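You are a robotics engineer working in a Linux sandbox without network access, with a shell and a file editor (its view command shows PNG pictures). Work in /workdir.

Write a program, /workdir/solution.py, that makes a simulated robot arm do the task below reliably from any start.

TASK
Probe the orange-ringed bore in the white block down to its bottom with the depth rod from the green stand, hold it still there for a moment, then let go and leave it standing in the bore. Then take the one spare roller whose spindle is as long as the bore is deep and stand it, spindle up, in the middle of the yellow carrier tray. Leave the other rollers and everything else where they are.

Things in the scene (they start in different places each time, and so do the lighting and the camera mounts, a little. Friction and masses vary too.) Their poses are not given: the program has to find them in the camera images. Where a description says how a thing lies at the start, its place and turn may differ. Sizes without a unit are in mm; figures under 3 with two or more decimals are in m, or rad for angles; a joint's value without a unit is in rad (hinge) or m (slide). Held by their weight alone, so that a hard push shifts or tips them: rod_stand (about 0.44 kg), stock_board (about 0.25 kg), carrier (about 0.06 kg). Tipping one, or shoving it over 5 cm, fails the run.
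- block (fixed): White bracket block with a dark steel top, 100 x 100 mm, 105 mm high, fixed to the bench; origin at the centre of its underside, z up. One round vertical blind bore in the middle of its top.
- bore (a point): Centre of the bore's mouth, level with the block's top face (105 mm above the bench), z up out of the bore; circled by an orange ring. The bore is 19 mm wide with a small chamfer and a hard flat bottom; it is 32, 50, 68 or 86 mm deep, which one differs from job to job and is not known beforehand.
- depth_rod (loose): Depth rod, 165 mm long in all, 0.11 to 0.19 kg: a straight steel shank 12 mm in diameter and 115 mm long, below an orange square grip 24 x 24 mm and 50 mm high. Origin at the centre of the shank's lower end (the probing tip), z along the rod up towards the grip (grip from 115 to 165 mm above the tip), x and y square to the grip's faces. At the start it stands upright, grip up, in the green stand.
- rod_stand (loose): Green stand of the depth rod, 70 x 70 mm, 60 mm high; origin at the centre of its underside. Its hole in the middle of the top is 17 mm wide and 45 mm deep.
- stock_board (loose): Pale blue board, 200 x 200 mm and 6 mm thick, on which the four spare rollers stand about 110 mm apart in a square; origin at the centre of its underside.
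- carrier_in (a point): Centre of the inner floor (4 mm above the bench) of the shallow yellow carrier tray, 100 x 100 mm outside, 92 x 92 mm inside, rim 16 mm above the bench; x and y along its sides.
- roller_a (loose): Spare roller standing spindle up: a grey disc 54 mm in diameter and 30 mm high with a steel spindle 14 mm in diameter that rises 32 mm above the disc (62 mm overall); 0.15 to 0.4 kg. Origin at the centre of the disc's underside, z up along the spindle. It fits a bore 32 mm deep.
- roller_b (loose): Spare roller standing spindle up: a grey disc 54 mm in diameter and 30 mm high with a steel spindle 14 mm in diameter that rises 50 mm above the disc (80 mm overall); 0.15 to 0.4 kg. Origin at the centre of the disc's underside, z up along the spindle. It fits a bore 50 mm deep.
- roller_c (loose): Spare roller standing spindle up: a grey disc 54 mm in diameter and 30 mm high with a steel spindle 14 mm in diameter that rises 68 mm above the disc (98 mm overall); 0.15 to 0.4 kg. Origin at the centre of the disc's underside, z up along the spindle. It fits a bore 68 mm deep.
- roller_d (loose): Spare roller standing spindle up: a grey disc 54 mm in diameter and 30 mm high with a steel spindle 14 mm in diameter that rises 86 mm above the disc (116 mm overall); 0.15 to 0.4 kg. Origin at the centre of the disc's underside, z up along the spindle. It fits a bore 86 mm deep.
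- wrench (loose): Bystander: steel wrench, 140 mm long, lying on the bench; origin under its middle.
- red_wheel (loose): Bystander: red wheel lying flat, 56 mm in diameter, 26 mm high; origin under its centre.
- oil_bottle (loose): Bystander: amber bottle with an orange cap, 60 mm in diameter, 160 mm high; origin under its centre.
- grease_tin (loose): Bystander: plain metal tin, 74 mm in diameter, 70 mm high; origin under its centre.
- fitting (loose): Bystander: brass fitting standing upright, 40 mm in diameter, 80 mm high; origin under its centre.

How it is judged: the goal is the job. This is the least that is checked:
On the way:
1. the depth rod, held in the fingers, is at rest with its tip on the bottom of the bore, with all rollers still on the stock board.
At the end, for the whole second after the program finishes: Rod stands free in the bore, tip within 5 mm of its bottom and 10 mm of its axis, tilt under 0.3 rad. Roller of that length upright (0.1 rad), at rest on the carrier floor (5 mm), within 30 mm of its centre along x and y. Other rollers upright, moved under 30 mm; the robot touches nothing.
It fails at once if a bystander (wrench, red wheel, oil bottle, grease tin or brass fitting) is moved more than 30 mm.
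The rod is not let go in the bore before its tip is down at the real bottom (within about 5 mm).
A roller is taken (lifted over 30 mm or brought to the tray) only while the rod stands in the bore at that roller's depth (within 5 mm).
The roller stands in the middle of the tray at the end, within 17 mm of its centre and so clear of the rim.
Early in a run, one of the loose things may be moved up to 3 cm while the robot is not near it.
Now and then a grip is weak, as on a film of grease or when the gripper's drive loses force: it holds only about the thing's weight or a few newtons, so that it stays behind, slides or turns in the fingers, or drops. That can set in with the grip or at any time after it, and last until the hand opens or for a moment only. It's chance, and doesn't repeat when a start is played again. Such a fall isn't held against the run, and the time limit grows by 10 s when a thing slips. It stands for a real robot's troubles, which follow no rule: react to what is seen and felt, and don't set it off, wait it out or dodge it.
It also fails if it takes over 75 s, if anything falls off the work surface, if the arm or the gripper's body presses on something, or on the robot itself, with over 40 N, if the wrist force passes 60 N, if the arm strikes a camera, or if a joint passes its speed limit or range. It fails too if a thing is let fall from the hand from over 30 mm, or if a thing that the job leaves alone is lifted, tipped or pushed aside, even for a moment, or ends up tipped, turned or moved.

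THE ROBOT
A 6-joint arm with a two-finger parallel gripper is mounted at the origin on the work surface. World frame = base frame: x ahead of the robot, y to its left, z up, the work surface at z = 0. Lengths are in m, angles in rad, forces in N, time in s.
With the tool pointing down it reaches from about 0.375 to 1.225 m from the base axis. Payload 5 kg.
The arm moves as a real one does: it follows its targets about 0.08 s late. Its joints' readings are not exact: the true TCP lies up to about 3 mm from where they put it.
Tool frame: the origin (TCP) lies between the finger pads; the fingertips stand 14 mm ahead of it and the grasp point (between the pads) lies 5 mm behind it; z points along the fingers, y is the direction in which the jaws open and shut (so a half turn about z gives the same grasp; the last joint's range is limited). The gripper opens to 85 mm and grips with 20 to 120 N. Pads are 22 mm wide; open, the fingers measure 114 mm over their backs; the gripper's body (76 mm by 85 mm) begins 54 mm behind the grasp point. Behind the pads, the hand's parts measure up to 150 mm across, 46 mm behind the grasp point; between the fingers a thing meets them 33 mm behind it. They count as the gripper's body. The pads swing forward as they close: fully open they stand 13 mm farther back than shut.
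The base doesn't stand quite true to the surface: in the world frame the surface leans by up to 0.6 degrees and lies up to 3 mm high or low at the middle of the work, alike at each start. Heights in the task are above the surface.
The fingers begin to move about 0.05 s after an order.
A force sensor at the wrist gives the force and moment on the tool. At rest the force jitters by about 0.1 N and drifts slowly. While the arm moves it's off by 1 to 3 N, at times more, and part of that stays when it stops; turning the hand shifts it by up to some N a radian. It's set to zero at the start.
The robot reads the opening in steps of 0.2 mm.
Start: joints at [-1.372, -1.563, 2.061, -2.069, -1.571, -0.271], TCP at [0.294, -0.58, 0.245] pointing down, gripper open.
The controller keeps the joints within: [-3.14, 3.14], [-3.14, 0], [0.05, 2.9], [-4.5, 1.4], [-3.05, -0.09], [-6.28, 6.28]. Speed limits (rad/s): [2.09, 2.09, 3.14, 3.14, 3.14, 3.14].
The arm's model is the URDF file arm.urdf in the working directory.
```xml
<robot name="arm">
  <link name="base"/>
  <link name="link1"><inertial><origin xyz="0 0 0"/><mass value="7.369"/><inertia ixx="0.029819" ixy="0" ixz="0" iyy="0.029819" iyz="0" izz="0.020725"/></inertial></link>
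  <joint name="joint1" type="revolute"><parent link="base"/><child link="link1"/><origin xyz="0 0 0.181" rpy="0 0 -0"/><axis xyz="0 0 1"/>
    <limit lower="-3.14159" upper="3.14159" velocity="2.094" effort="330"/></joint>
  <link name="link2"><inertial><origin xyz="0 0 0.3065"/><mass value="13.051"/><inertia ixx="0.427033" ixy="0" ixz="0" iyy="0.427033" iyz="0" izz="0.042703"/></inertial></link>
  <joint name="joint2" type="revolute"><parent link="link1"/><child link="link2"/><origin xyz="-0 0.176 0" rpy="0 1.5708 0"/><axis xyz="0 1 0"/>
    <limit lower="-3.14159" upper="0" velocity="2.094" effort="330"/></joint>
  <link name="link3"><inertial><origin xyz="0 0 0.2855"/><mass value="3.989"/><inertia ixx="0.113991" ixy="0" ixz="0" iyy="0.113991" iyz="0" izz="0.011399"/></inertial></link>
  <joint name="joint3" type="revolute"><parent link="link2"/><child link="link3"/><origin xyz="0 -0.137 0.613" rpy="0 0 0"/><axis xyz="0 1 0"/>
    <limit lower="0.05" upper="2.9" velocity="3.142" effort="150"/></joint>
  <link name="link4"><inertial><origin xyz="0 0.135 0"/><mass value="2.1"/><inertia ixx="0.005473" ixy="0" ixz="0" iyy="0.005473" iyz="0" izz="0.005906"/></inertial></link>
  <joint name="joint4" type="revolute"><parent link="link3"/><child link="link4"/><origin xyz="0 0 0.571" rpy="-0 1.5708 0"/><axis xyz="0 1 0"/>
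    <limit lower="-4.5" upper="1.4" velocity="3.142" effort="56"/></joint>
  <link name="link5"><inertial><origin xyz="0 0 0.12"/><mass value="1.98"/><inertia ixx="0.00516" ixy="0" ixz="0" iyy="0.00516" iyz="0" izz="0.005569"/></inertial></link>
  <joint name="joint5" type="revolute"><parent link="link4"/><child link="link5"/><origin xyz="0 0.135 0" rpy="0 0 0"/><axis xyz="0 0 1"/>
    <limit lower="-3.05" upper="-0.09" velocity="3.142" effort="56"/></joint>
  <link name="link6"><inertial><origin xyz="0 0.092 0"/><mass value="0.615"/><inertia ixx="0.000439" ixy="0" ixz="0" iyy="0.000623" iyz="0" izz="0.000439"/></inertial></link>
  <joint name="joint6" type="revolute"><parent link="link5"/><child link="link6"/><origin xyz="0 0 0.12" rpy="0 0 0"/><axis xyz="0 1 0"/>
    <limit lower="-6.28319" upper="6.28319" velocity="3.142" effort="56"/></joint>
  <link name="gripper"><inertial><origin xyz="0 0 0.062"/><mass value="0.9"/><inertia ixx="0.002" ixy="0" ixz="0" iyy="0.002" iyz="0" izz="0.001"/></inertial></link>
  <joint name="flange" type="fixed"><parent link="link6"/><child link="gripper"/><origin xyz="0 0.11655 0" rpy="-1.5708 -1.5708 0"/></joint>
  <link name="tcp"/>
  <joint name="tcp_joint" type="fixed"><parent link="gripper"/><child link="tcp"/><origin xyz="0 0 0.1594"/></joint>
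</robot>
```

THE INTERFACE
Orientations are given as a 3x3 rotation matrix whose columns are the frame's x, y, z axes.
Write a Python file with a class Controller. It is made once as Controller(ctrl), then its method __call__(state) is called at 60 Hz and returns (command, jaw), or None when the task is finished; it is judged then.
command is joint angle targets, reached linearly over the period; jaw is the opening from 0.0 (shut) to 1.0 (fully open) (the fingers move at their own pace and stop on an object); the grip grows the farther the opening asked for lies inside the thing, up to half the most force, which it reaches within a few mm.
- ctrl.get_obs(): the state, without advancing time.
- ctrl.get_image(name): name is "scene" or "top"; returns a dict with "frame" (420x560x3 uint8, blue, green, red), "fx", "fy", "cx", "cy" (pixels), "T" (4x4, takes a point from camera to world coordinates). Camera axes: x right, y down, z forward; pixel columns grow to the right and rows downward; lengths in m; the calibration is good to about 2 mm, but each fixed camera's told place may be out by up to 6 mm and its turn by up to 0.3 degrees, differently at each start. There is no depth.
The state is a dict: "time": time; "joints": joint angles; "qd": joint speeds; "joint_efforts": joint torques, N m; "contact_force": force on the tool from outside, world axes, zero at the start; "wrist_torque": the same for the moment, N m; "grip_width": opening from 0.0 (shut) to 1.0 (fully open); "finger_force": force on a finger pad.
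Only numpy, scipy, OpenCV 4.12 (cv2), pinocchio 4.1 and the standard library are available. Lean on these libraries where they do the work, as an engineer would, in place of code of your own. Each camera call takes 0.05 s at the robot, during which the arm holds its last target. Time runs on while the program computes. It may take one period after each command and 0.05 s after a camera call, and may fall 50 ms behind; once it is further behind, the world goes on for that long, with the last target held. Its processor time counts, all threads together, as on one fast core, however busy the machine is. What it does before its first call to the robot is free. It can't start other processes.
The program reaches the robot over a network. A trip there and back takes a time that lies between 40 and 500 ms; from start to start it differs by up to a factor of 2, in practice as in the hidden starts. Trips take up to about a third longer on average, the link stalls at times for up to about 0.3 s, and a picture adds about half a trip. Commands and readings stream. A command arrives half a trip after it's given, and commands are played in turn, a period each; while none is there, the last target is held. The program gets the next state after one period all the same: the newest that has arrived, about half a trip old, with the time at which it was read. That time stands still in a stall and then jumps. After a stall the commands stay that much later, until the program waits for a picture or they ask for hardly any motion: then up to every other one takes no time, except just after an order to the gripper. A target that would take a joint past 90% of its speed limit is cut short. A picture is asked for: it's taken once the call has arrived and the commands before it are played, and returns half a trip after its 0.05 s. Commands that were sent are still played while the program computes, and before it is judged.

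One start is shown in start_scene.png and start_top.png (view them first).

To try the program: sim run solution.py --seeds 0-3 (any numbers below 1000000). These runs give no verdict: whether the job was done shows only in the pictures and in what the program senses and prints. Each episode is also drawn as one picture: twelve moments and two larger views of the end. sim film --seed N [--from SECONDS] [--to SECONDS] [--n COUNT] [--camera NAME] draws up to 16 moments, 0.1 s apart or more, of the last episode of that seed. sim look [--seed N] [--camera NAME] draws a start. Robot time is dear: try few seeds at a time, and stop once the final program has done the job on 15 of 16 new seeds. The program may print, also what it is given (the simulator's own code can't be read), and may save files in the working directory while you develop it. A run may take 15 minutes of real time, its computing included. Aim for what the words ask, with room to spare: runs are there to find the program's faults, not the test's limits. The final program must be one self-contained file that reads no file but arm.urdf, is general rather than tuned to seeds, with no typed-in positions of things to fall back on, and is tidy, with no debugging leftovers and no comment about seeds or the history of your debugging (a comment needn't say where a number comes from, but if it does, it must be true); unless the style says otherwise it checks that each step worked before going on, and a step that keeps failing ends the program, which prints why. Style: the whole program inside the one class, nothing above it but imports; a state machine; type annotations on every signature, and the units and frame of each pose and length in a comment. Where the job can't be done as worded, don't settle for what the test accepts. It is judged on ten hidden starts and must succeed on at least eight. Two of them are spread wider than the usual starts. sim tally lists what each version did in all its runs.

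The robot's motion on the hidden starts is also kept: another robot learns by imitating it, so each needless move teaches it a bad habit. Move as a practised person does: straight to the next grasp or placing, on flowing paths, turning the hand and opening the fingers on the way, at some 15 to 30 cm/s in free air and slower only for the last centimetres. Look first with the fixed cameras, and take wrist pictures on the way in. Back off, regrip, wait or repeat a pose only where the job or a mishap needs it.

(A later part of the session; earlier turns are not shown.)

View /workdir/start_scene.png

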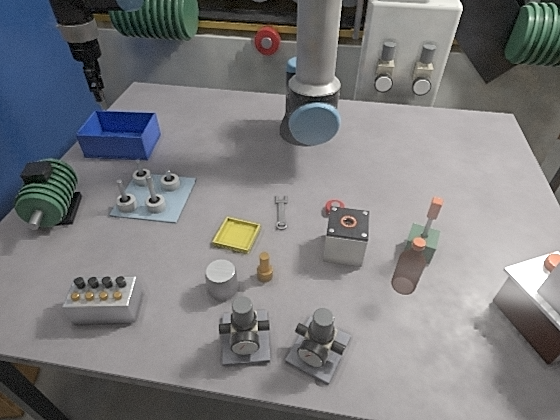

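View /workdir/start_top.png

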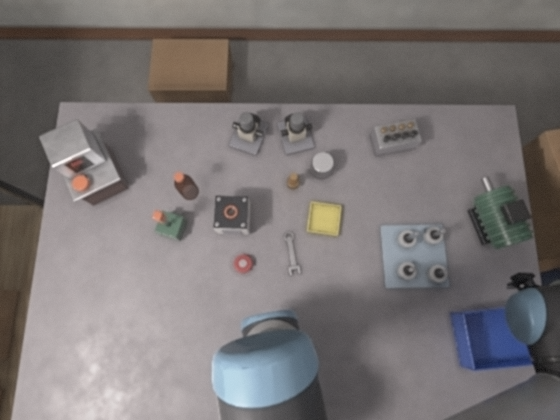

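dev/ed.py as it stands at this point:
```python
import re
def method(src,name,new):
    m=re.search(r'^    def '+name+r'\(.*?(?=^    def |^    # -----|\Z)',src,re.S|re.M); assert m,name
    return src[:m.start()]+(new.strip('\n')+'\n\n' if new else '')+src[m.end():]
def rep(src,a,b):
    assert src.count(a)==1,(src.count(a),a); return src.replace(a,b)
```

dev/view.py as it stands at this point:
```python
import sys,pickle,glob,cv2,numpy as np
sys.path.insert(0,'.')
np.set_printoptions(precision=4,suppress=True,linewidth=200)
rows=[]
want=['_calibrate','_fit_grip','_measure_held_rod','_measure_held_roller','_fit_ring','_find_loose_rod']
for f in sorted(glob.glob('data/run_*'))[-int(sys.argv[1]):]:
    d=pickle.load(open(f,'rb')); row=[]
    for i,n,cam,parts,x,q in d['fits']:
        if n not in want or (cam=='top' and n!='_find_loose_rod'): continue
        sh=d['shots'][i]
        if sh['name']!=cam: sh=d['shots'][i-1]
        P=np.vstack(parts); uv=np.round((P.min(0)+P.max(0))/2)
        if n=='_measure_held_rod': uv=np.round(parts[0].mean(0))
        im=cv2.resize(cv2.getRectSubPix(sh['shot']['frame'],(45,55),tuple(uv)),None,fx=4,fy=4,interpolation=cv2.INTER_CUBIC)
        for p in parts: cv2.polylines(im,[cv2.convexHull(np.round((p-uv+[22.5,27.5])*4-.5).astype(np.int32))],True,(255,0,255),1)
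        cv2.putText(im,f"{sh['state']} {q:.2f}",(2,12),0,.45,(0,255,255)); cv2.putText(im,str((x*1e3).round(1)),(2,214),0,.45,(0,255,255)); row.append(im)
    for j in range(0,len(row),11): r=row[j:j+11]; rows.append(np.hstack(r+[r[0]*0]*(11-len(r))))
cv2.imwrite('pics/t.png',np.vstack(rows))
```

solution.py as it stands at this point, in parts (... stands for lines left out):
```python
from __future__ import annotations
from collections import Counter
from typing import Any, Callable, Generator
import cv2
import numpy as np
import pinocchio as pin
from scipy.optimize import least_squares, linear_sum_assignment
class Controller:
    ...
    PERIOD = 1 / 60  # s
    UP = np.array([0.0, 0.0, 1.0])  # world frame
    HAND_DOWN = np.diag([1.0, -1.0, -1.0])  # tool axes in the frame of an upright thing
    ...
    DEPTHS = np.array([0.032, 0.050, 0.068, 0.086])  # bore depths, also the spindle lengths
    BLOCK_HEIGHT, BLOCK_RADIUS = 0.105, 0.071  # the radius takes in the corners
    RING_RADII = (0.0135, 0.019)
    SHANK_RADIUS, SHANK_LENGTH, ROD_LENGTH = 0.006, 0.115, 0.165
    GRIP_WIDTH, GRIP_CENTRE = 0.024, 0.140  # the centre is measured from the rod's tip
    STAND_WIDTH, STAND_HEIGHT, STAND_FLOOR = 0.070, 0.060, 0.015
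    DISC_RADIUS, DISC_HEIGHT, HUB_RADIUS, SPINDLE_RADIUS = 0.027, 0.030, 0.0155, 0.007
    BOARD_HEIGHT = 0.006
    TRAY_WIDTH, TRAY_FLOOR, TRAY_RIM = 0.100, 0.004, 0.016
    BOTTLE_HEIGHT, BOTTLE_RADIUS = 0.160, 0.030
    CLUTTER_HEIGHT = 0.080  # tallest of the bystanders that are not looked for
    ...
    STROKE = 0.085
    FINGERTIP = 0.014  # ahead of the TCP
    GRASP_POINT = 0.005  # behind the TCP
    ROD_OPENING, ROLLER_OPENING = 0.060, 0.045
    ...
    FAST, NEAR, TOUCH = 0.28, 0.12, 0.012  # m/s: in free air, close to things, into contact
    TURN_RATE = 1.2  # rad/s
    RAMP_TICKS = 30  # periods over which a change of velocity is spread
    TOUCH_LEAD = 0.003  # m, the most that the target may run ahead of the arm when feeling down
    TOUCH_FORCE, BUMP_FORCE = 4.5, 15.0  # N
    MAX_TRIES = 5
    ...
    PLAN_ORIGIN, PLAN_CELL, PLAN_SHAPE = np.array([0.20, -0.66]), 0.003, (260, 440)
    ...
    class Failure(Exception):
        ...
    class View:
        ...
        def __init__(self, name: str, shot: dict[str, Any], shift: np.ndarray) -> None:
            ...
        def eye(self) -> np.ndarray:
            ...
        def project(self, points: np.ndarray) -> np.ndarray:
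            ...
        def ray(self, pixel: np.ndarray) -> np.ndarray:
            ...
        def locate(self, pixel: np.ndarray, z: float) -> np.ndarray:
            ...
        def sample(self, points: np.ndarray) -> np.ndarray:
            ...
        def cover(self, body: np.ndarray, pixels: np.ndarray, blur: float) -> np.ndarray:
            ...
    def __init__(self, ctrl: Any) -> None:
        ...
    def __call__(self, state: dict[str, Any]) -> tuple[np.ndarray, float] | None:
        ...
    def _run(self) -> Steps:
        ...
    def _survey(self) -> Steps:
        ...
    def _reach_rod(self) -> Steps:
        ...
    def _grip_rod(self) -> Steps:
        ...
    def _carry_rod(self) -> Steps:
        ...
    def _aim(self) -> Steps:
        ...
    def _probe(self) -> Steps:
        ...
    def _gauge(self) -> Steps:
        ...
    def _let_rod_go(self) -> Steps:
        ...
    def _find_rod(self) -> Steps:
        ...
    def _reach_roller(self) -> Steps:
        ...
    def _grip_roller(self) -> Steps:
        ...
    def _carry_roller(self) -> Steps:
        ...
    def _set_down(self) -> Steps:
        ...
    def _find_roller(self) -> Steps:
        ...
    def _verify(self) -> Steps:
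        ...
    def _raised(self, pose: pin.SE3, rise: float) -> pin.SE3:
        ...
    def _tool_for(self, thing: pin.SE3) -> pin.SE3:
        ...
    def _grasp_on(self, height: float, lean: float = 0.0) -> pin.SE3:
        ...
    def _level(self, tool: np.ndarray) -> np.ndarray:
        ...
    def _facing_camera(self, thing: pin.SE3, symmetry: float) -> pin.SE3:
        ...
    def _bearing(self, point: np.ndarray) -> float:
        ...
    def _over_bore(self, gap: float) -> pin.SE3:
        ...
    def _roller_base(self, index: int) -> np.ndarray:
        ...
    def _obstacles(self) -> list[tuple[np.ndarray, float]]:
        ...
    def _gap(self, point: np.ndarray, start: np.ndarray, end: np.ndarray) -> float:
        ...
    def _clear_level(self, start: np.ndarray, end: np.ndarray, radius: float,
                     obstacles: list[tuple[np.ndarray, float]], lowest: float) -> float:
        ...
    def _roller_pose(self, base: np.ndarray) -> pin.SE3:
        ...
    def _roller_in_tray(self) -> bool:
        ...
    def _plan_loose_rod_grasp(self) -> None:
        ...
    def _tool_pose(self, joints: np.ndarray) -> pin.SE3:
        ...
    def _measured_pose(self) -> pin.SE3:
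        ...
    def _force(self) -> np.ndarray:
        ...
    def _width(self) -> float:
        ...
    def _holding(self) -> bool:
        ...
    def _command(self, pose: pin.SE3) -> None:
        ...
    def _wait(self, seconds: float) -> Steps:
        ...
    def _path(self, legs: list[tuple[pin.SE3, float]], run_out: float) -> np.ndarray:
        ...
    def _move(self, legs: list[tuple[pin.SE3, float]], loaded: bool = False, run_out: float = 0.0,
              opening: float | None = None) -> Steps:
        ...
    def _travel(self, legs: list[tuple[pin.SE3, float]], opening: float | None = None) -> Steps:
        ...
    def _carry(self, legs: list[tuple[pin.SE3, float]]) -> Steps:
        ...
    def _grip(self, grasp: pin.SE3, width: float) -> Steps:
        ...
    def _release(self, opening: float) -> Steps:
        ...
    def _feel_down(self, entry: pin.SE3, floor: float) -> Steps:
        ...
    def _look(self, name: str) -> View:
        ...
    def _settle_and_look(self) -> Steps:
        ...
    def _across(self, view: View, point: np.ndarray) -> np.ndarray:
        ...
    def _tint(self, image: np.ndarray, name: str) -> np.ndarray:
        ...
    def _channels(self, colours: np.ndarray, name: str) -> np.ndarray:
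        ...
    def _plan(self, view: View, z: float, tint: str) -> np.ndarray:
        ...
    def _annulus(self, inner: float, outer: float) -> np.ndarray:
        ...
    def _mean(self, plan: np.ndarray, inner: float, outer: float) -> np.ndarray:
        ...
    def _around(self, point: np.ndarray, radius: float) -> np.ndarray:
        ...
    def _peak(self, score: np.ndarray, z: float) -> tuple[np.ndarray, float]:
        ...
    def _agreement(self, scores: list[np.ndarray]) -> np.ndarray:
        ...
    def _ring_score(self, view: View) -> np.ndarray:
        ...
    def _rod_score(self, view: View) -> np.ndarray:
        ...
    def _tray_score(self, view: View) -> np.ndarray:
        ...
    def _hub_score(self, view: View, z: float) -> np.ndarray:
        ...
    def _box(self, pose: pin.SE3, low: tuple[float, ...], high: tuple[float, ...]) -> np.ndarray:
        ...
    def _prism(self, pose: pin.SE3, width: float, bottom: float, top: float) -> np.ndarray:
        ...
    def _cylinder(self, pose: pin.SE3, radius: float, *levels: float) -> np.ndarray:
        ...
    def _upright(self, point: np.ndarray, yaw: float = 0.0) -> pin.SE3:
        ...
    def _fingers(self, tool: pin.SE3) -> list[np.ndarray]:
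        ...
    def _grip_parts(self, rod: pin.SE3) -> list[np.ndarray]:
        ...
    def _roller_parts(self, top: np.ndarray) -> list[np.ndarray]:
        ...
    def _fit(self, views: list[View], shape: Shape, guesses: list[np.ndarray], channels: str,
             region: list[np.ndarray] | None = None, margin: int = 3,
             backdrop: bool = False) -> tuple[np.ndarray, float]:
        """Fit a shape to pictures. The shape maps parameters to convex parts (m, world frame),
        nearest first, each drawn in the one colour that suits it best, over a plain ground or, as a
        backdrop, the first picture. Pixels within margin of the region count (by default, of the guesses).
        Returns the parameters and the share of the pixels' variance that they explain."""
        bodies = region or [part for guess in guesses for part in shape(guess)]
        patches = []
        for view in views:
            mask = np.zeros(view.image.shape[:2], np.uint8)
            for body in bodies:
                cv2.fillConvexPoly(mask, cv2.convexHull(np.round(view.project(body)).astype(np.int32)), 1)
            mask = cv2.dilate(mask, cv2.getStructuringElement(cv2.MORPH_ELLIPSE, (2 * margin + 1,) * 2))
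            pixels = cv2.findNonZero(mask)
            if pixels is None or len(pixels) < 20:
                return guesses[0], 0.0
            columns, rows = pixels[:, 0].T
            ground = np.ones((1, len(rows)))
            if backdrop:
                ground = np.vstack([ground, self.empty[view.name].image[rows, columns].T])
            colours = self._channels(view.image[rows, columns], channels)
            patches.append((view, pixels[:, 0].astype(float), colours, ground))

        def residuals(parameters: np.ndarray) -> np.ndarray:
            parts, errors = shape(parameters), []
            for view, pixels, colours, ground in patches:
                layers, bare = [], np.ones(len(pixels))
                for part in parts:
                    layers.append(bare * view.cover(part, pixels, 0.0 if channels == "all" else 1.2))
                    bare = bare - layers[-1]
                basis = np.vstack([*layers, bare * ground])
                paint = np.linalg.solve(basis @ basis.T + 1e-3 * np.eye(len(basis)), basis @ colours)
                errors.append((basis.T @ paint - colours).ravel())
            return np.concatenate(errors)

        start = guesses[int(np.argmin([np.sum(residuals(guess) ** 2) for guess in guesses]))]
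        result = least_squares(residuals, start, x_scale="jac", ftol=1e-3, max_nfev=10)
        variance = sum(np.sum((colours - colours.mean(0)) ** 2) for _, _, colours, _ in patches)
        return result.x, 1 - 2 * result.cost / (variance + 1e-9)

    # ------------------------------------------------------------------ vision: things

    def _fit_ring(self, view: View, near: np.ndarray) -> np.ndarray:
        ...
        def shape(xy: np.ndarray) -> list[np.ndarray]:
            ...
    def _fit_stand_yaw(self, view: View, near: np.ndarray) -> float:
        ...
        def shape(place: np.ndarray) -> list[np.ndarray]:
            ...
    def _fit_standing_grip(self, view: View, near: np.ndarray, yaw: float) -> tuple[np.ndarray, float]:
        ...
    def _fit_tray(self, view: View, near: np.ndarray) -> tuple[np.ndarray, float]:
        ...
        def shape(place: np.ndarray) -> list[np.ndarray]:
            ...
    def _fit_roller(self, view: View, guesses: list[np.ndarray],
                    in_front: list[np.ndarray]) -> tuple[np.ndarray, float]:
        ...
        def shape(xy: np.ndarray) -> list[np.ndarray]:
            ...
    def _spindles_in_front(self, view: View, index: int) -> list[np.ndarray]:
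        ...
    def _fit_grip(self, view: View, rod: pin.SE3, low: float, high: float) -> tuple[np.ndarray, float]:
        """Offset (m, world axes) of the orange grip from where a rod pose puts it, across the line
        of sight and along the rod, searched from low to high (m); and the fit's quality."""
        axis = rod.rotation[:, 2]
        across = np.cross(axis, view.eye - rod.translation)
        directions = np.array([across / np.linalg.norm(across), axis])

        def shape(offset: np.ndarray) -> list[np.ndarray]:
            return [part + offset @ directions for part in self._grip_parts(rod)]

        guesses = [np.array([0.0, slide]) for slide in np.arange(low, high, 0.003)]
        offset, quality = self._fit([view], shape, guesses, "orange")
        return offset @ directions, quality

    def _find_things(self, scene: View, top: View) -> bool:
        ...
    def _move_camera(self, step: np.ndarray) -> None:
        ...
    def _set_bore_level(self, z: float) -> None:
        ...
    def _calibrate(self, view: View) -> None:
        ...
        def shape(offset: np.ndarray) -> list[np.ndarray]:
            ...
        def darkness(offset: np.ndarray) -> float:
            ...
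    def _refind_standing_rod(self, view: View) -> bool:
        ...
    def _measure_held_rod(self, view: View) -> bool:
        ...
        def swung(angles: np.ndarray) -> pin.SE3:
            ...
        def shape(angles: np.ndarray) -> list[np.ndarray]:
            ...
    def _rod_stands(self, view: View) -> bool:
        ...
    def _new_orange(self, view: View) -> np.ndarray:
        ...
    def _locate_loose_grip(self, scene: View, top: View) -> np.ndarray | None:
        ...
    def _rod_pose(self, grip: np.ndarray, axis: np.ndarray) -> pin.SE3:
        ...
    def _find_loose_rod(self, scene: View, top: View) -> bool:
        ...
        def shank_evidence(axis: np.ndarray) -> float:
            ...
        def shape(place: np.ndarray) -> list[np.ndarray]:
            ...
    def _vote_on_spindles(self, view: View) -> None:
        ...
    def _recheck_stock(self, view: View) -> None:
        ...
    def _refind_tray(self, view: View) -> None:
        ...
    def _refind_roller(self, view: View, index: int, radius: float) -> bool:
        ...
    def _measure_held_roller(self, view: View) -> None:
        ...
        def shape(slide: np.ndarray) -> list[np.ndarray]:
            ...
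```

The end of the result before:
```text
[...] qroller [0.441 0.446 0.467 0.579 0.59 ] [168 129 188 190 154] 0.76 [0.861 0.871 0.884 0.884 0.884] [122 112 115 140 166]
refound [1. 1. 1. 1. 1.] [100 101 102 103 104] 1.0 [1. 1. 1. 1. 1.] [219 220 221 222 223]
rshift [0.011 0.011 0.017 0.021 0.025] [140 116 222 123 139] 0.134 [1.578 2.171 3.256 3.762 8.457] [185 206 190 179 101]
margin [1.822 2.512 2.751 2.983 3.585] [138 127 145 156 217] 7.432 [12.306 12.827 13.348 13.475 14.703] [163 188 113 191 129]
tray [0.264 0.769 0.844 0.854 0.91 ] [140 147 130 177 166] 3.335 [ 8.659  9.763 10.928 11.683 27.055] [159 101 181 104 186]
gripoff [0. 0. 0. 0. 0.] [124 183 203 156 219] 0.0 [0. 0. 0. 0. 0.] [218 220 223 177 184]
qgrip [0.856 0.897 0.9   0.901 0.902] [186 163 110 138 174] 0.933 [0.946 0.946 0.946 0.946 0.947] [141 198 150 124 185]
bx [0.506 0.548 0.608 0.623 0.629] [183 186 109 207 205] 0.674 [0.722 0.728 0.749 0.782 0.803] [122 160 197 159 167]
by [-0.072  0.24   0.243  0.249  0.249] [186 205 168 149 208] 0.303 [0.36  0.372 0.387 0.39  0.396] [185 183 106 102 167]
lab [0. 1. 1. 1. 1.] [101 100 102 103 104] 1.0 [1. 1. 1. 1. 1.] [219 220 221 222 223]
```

```bash
cd /workdir; python3 dev/mk.py; sim run dev/logged.py --seeds 2-3 && python3 dev/view.py 2
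```

View /workdir/pics/t.png

```text
seed 2: ran (30.6 s, 0.38 s of it while the program computed)
  peaks (forces smoothed over 0.04 s; joint_speed as a share of its limit): {'wrist_N': 30.08, 'joint_speed': 0.42}
  printed:
    Done: the bore is 86 mm deep and its roller is in the tray.
    survey@0.0 reach_rod@0.4 grip_rod@4.6 carry_rod@6.0 aim@8.5 probe@8.8 gauge@17.6 reach_roller@18.9 grip_roller@21.7 carry_roller@23.1 set_down@25.6 verify@28.0 done@29.2 
    /workdir/data/run_1799221662467028972.pkl
seed 3: ran (60.9 s, 0.38 s of it while the program computed)
  peaks (forces smoothed over 0.04 s; joint_speed as a share of its limit): {'wrist_N': 27.2, 'joint_speed': 0.45}
  printed:
    The rod stopped 94 mm down, which is no bottom; aiming again.
    The rod stopped 94 mm down, which is no bottom; aiming again.
    The rod stopped 1 mm down, which is no bottom; aiming again.
    The rod stopped 98 mm down, which is no bottom; aiming again.
    The rod stopped 2 mm down, which is no bottom; aiming again.
    The rod stopped 94 mm down, which is no bottom; aiming again.
    Stopped in state 'probe': the rod does not go into the bore
    survey@0.0 reach_rod@0.3 grip_rod@4.7 carry_rod@6.1 aim@8.2 probe@8.4 gauge@17.2 aim@19.2 probe@19.4 gauge@28.2 aim@30.2 probe@30.4 gauge@32.1 aim@33.3 probe@33.5 gauge@42.4 aim@44.4 probe@44.6 gauge@46.5 aim@47.7 probe@47.9 gauge@57.2 aim@59.2 probe@59.4 
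    /workdir/data/run_1799221704933966772.pkl
seed 2 drawn, picture: /workdir/pics/film_8_2.png
seed 3 drawn, picture: /workdir/pics/film_8_3.png
2 run
```

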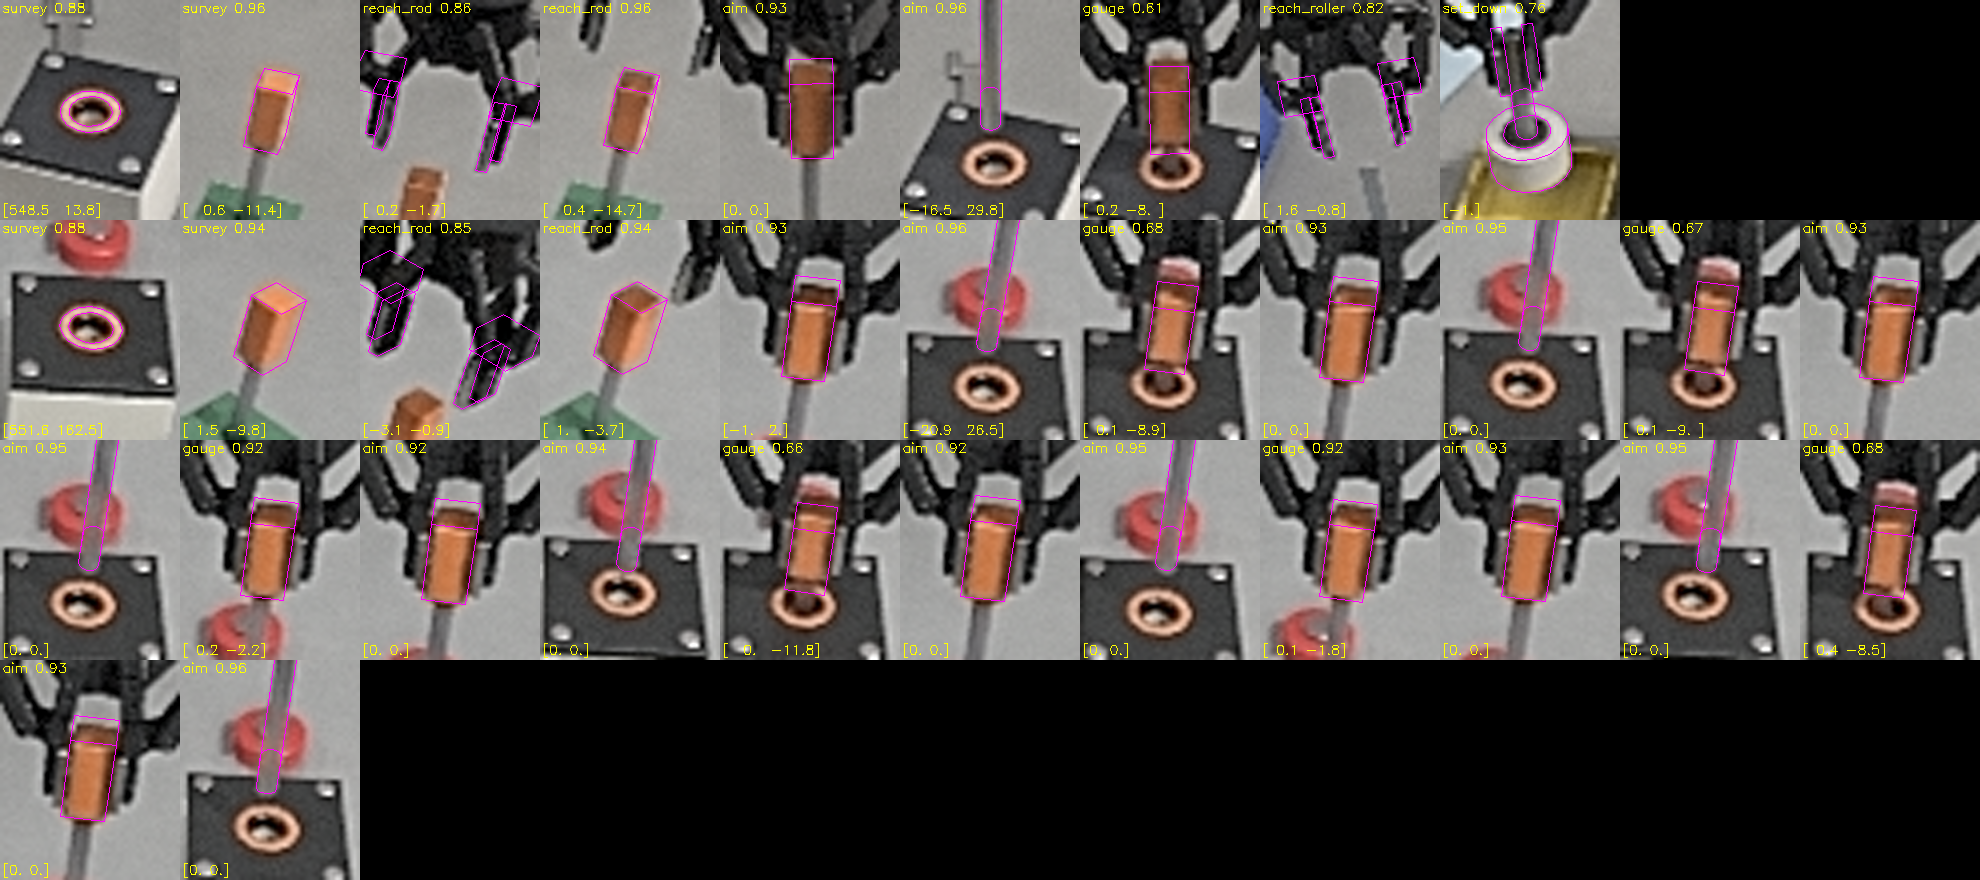

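```bash
cd /workdir; cat > dev/e4.py <<'E'
from ed import *
s=open('solution.py').read()
s=rep(s,'''        def residuals(parameters: np.ndarray) -> np.ndarray:
            parts, errors = shape(parameters), []''','''        def residuals(step: np.ndarray, origin: np.ndarray) -> np.ndarray:
            parts, errors = shape(origin + step), []''')
s=rep(s,'''        start = guesses[int(np.argmin([np.sum(residuals(guess) ** 2) for guess in guesses]))]
        result = least_squares(residuals, start, x_scale="jac", ftol=1e-3, max_nfev=10)
''','''        no_step = np.zeros(len(guesses[0]))
        start = guesses[int(np.argmin([np.sum(residuals(no_step, guess) ** 2) for guess in guesses]))]
        result = least_squares(residuals, no_step, method="lm", ftol=1e-3, max_nfev=15, args=(start,))
''')
s=rep(s,'return result.x, 1','return start + result.x, 1')
s=rep(s,'''            return [part + offset @ directions for part in self._grip_parts(rod)]
''','''            return [part + offset @ directions for part in self._grip_parts(rod)] + ring
''')
s=rep(s,'''        directions = np.array([across / np.linalg.norm(across), axis])
''','''        directions = np.array([across / np.linalg.norm(across), axis])
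        ring = [self._cylinder(self._upright(self.bore), radius, 0.0) for radius in self.RING_RADII]
''')
s=rep(s,'''        offset, quality = self._fit([view], shape, guesses, "orange")
''','''        region = [shape(guess)[1] for guess in guesses]
        offset, quality = self._fit([view], shape, guesses, "orange", region)
''')
open('solution.py','w').write(s)
E
python3 dev/e4.py; python3 -c "import scipy;print(scipy.__version__)"
cat > dev/replay.py <<'E'
import sys,pickle,glob,cv2,numpy as np,time
sys.path.insert(0,'.')
from solution import Controller
np.set_printoptions(precision=1,suppress=True,linewidth=200)
def load(d,i):
    c=Controller(None); sh=d['shots'][i]; c.__dict__.update(pickle.loads(sh['vars'])); c.reading=sh['reading']
    c.empty={x['name']:c.View(x['name'],x['shot'],c.shifts[x['name']]) for x in d['shots'] if x['state']=='survey'}
    return c,c.View(sh['name'],sh['shot'],c.shifts[sh['name']])
def draw(v,parts,ctr,w=31,h=41,k=6):
    uv=np.round(v.project(ctr)); im=cv2.resize(cv2.getRectSubPix(np.clip(v.image*150,0,255).astype(np.uint8),(w,h),tuple(uv)),None,fx=k,fy=k,interpolation=cv2.INTER_CUBIC)
    for p in parts: cv2.polylines(im,[cv2.convexHull(np.round((v.project(p)-uv+[w/2,h/2])*k-.5).astype(np.int32))],True,(255,0,255),1)
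    return im
if __name__=='__main__':
  rows=[]
  for f in sorted(glob.glob('data/run_*'))[-int(sys.argv[1]):]:
    d=pickle.load(open(f,'rb')); row=[]; seen=set()
    for i,sh in enumerate(d['shots']):
        if sh['state'] in seen or sh['state'] not in('reach_rod','aim','gauge'): continue
        seen.add(sh['state']); c,v=load(d,i); o=c._fit; t=time.process_time()
        def spy(views,shape,*a,**k):
            r=o(views,shape,*a,**k); parts=shape(r[0]); print(f[-8:-4],sh['state'],shape.__qualname__.split('.')[1],r[0]*1e3,round(r[1],2)); 
            if 'calib' not in shape.__qualname__: row.extend([draw(v,parts,parts[1 if 'grip' in shape.__qualname__ else 0].mean(0)),draw(v,[],parts[1 if 'grip' in shape.__qualname__ else 0].mean(0))])
            return r
        c._fit=spy
        if sh['state']=='reach_rod': c._calibrate(v); c._refind_standing_rod(v)
        if sh['state']=='aim': h=c.held.copy(); c._measure_held_rod(v); print('   held change',(c.held.translation-h.translation)*1e3)
        if sh['state']=='gauge': rod=c._measured_pose()*c.held; c._fit_grip(v,rod,-.024,.018); print('   felt',(c.bore-rod.translation)*1e3)
    rows.append(np.hstack(row+[row[0]*0]*(10-len(row))))
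  cv2.imwrite('pics/t.png',np.vstack(rows))
E
python3 dev/replay.py 2; python3 dev/t3.py >/tmp/o; cat /tmp/o; python3 dev/replay.py 2 >/dev/null
```

View /workdir/pics/t.png

View /workdir/pics/film_8_2.png

```text
1.16.1
8972 reach_rod _calibrate [ 0.2 -1.7] 0.86
8972 reach_rod _fit_grip [  0.4 -14.7] 0.96
8972 aim _fit_grip [-0.7 -0.7] 0.93
8972 aim _measure_held_rod [-10.4  34.6] 0.97
   held change [-4.8  1.5 -0.1]
8972 gauge _fit_grip [ 0.2 -3.1] 0.92
   felt [-0.5  0.2 83.9]
6772 reach_rod _calibrate [-3.  -0.9] 0.85
6772 reach_rod _fit_grip [ 1.  -3.8] 0.94
6772 aim _fit_grip [-1.  2.] 0.93
6772 aim _measure_held_rod [-20.9  26.5] 0.96
   held change [-3.7  2.9 -0.1]
6772 gauge _fit_grip [-0. -3.] 0.92
   felt [-0.5  0.  84.6]
FAIL 182
ok [1. 1. 1. 1. 1.] [100 101 102 103 104] 1.0 [1. 1. 1. 1. 1.] [219 220 221 222 223]
t [0.221 0.225 0.25  0.26  0.268] [114 128 174 125 133] 0.324 [0.439 0.517 0.569 0.581 0.633] [171 161 102 101 160]
qroller [0.441 0.446 0.467 0.579 0.59 ] [168 129 188 190 154] 0.76 [0.861 0.871 0.884 0.884 0.884] [122 112 115 140 166]
refound [1. 1. 1. 1. 1.] [100 101 102 103 104] 1.0 [1. 1. 1. 1. 1.] [219 220 221 222 223]
rshift [0.011 0.011 0.017 0.021 0.025] [140 116 222 123 139] 0.134 [1.578 2.171 3.256 3.762 8.457] [185 206 190 179 101]
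margin [1.822 2.512 2.752 2.983 3.585] [138 127 145 156 217] 7.432 [12.306 12.827 13.348 13.475 14.703] [163 188 113 191 129]
tray [0.264 0.769 0.844 0.876 0.91 ] [140 147 130 177 166] 3.335 [ 8.659  9.702 10.928 11.683 27.055] [159 101 181 104 186]
gripoff [0.001 0.003 0.01  0.011 0.014] [213 207 205 110 102] 0.115 [0.523 0.525 0.555 0.557 0.633] [171 164 118 179 194]
qgrip [0.856 0.897 0.9   0.901 0.902] [186 163 110 138 174] 0.933 [0.946 0.946 0.946 0.946 0.947] [198 150 141 124 185]
bx [0.506 0.548 0.608 0.623 0.629] [183 186 109 207 205] 0.674 [0.722 0.728 0.749 0.782 0.803] [122 160 197 159 167]
by [-0.072  0.24   0.243  0.249  0.249] [186 205 168 149 208] 0.303 [0.36  0.372 0.387 0.39  0.396] [185 183 106 102 167]
lab [0. 1. 1. 1. 1.] [101 100 102 103 104] 1.0 [1. 1. 1. 1. 1.] [219 220 221 222 223]
```

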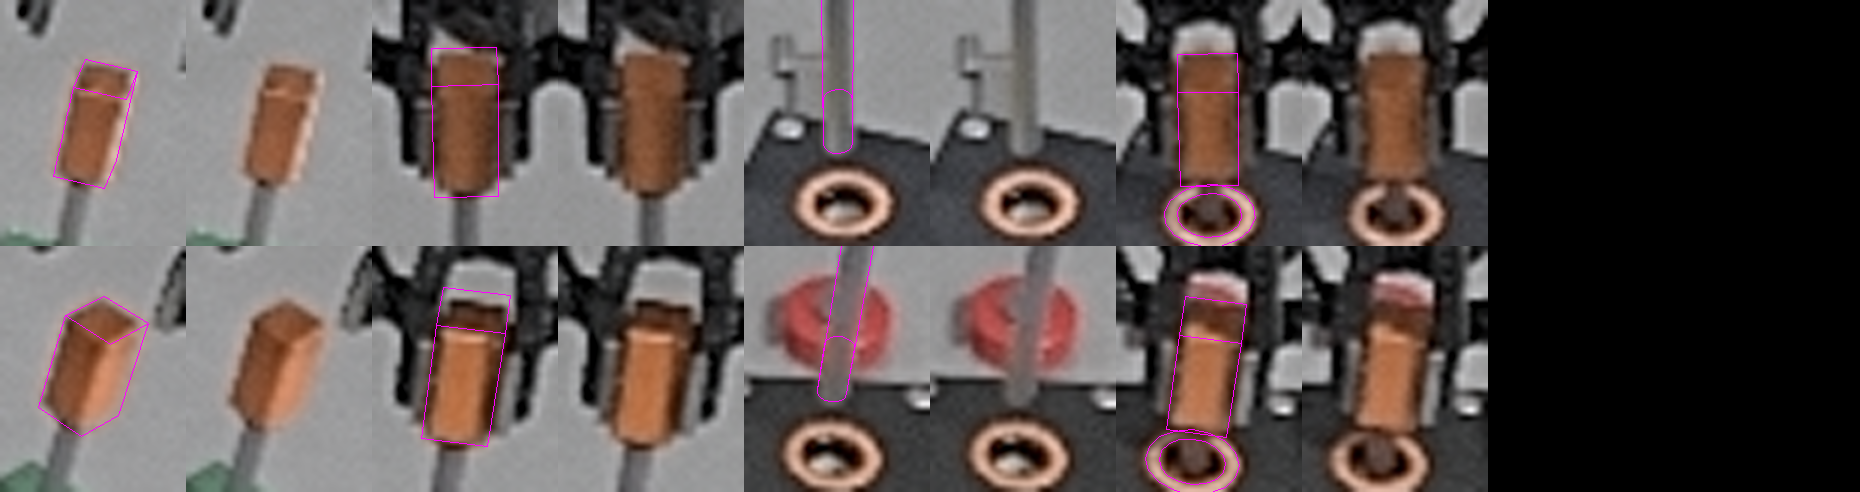

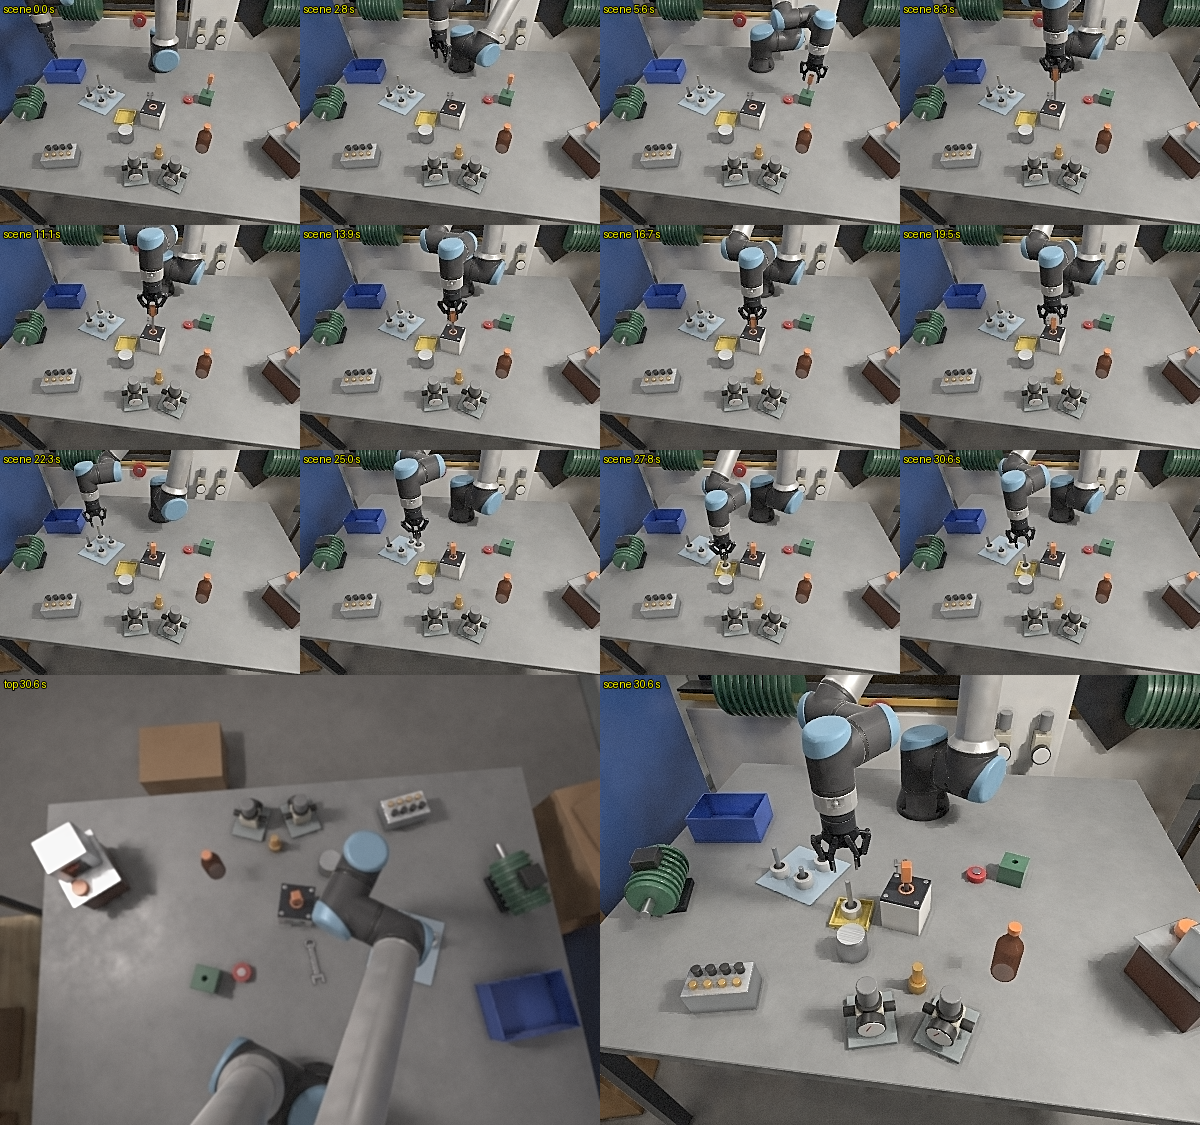

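```bash
cd /workdir; cat > dev/t8.py <<'E'
import sys; sys.path.insert(0,'dev')
from replay import *
import pinocchio as pin
rows=[]
def go(c,v,rod,tag):
    off,q=c._fit_grip(v,rod,-.02,.02); rod=pin.SE3(rod.rotation,rod.translation+off); ac=c._across(v,rod.translation); o=[]
    for lo,hi in((.085,.105),(.05,.08),(.02,.05)):
        sh=lambda x:[c._cylinder(rod,.006,-.02,.13)+x[0]*ac]
        o.append(c._fit([v],sh,[np.zeros(1)],'all',[c._cylinder(rod,.006,lo+.006,hi-.006)],3,True)[0][0]*1e3)
    sh=lambda x:[c._cylinder(rod,.006,x[1],.13)+x[0]*ac]
    x,q=c._fit([v],sh,[np.zeros(2)],'all',[c._cylinder(rod,.006,-.005,.02)],3,True)
    print(tag,'grip',off*1e3,'lateral',np.array(o),'tip',x*1e3,round(q,2))
    rows.append(draw(v,[c._cylinder(rod,.006,0,.115),*c._grip_parts(rod)],rod.act(np.array([0,0,.08])),31,85,9))
for f in sorted(glob.glob('data/ex_*')):
    log,pics=pickle.load(open(f,'rb')); c=Controller(None); c.empty={'scene':c.View('scene',pics[0]['scene'],c.shifts['scene'])}
    for d in pics:
        if d['tag'] in('lifted',) or d['tag']=='bore' and d['M'][0,3]<.7:
            go(c,c.View('scene',d['scene'],c.shifts['scene']),pin.SE3(d['M'])*c._grasp_on(.14).inverse(),d['tag'])
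for f in sorted(glob.glob('data/run_*')):
    d=pickle.load(open(f,'rb')); i=[s['state'] for s in d['shots']].index('aim'); c,v=load(d,i); go(c,v,c._measured_pose()*c.held,'aim')
cv2.imwrite('pics/t.png',np.hstack(rows))
d=pickle.load(open(sorted(glob.glob('data/run_*'))[0],'rb')); log=d['log']
for i,(s,r,T,M,op,h) in enumerate(log):
    t=r['time']
    if i%3==0 and (17.0<t<17.8 or 27.0<t<28.2 or 22.6<t<23.4) or i%30==0 and 9<t<17: print(s,round(t,2),round(T[2,3]*1e3,1),round(M[2,3]*1e3,1),r['contact_force'],round(r['grip_width']*85,1),round(r['finger_force']))
E
python3 dev/t8.py
```

View /workdir/pics/t.png

```text
lifted grip [ 0.4  1.8 -0.6] lateral [-1.1 -1.9 -1.6] tip [-1.6 -0.3] 0.92
lifted grip [ 1.1  3.4 -9.8] lateral [5.4 5.6 4.8] tip [5.4 5.9] 0.69
bore grip [-0.1  0.2 -4.7] lateral [-2.1 -1.9 -1.2] tip [-1.  3.] 0.9
aim grip [ 0.1 -0.7 -0.8] lateral [-0.5 -0.8 -1.3] tip [-1.1  3.1] 0.96
aim grip [-0.1 -1.   1.6] lateral [-0.8 -1.5 -2.4] tip [-2.3  2.1] 0.95
probe 9.03 266.5 269.8 [-0.2  0.  -1.9] 23.1 59
probe 9.53 246.3 249.7 [-0.4 -0.3 -2.8] 23.1 59
probe 10.03 240.3 242.5 [-0.3  0.9 -1.4] 23.1 59
probe 10.53 234.3 236.5 [-0.2  0.6 -2. ] 23.1 59
probe 11.03 228.3 230.5 [-0.1  0.  -1.5] 23.1 59
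probe 11.52 222.3 224.6 [ 0.1  0.2 -2.1] 23.1 59
probe 12.03 216.3 218.5 [ 0.2  0.3 -1.8] 23.1 59
probe 12.53 210.3 212.5 [ 0.3 -0.  -2. ] 23.1 59
probe 13.03 204.3 206.5 [-0.2  0.6 -1.6] 23.1 59
probe 13.52 198.3 200.6 [-0.4  0.5 -1.6] 23.1 59
probe 14.03 192.3 194.5 [-0.4  0.3 -2. ] 23.1 59
probe 14.53 186.3 188.5 [-0.4  0.4 -2. ] 23.1 59
probe 15.03 180.3 182.5 [-0.6  0.3 -1.7] 23.1 59
probe 15.53 174.3 176.5 [-0.3  0.4 -1.5] 23.1 59
probe 16.02 168.3 170.5 [-0.   0.4 -1.2] 23.1 59
probe 16.52 162.3 164.6 [ 0.2  0.1 -1.7] 23.1 59
probe 17.02 156.3 158.5 [ 0.4  0.5 -2.1] 23.1 59
probe 17.07 155.7 157.9 [ 0.3  0.7 -1.8] 23.1 59
probe 17.12 155.1 157.3 [-0.3  0.8 -2.2] 23.1 59
probe 17.18 154.5 156.7 [-0.7  0.2 -2. ] 23.1 59
probe 17.23 155.7 156.1 [-0.9  1.1  6.1] 23.1 60
probe 17.27 155.7 156.0 [-2.4  2.3 14.9] 23.1 61
probe 17.32 155.7 155.8 [-5.1  3.9 24.9] 23.1 62
probe 17.38 155.7 155.9 [-4.7  3.2 23.4] 23.1 62
probe 17.43 155.7 156.1 [ 0.2 -0.3  2.3] 23.1 59
probe 17.48 155.7 156.1 [ 0.8 -0.   2.4] 23.1 59
probe 17.52 155.7 156.1 [0.9 0.1 3. ] 23.1 59
gauge 17.57 155.7 156.1 [1.  0.1 3.3] 23.1 59
gauge 17.62 155.7 156.1 [1.  0.  3.5] 23.1 59
gauge 17.68 155.7 156.1 [1.  0.1 3.5] 23.1 59
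gauge 17.73 155.7 156.1 [0.9 0.1 3.5] 23.1 59
gauge 17.77 155.7 156.1 [1.  0.  3.6] 23.1 59
grip_roller 22.61 95.0 98.6 [-0.  -0.3 -0.5] 45.0 0
grip_roller 22.66 95.0 96.5 [-0.4  0.4 -0.6] 45.0 0
grip_roller 22.71 95.0 95.4 [-0.2  0.8  0.1] 45.0 0
grip_roller 22.76 95.0 95.0 [-0.4  0.3  0.2] 45.0 0
grip_roller 22.81 95.0 94.9 [-0.2  0.6  0.2] 45.0 0
grip_roller 22.86 95.0 94.9 [-0.3  0.7  0.2] 42.6 0
grip_roller 22.91 95.0 95.0 [-0.3  0.5  0.2] 35.4 0
grip_roller 22.96 95.0 95.0 [-0.3  0.7  0.1] 27.9 0
grip_roller 23.01 95.0 95.0 [-0.2  0.6  0.2] 20.5 0
grip_roller 23.06 95.0 95.0 [-1.2  2.6 10.2] 13.2 21
grip_roller 23.11 95.0 95.2 [-0.5  1.1  3.3] 12.5 58
carry_roller 23.16 95.0 95.2 [-0.5  1.   3.5] 12.5 58
carry_roller 23.21 95.3 95.2 [-0.5  1.1  3.4] 12.5 58
carry_roller 23.26 96.3 95.2 [-0.5  1.   3.4] 12.5 58
carry_roller 23.31 98.7 95.2 [-0.4  1.   3.3] 12.5 58
carry_roller 23.36 103.0 95.2 [ 0.2 -0.  -0.4] 12.5 58
set_down 27.03 95.4 97.5 [-0.4  0.5 -3. ] 12.5 58
set_down 27.08 94.8 96.9 [-0.3  0.9 -3.4] 12.5 58
set_down 27.13 94.2 96.3 [-0.2  0.5 -3.4] 12.5 58
set_down 27.18 93.6 95.7 [-0.2  0.6 -3.1] 12.5 58
set_down 27.23 93.0 95.1 [ 0.1  0.2 -3.4] 12.5 58
set_down 27.28 92.4 94.5 [-0.1  0.6 -3.3] 12.5 58
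set_down 27.33 91.8 93.9 [-0.6  0.5 -3. ] 12.5 58
set_down 27.38 91.2 93.3 [-0.7  0.9 -3.2] 12.5 58
set_down 27.43 90.6 92.7 [-0.9  0.2 -2.7] 12.5 58
set_down 27.48 92.1 92.4 [-3.3  1.8 14.9] 12.5 60
set_down 27.52 92.1 92.3 [-5.3  3.2 23.4] 12.5 61
set_down 27.57 92.1 92.2 [-6.9  4.  32.7] 12.5 62
set_down 27.63 92.1 92.5 [ 0.7 -0.2  4.2] 12.5 59
set_down 27.68 92.1 92.6 [1.3 0.1 3.2] 12.5 59
set_down 27.73 92.1 92.6 [1.4 0.2 4.1] 12.5 59
set_down 27.78 92.1 92.6 [ 1.6 -0.   4.4] 12.5 59
set_down 27.83 92.1 92.6 [1.5 0.  4.6] 12.5 59
set_down 27.88 92.1 92.6 [1.5 0.  4.7] 12.5 59
set_down 27.93 92.1 92.6 [1.5 0.1 4.6] 12.5 59
set_down 27.98 92.1 92.5 [-0.   1.  -0.3] 14.9 0
verify 28.03 92.1 92.2 [ 0.1  0.8 -0.2] 21.9 0
verify 28.08 92.3 92.2 [ 0.   0.9 -0. ] 29.4 0
verify 28.13 93.0 92.1 [ 0.1  0.8 -0.1] 36.9 0
verify 28.18 94.8 92.1 [0.1 0.8 0. ] 43.8 0
```

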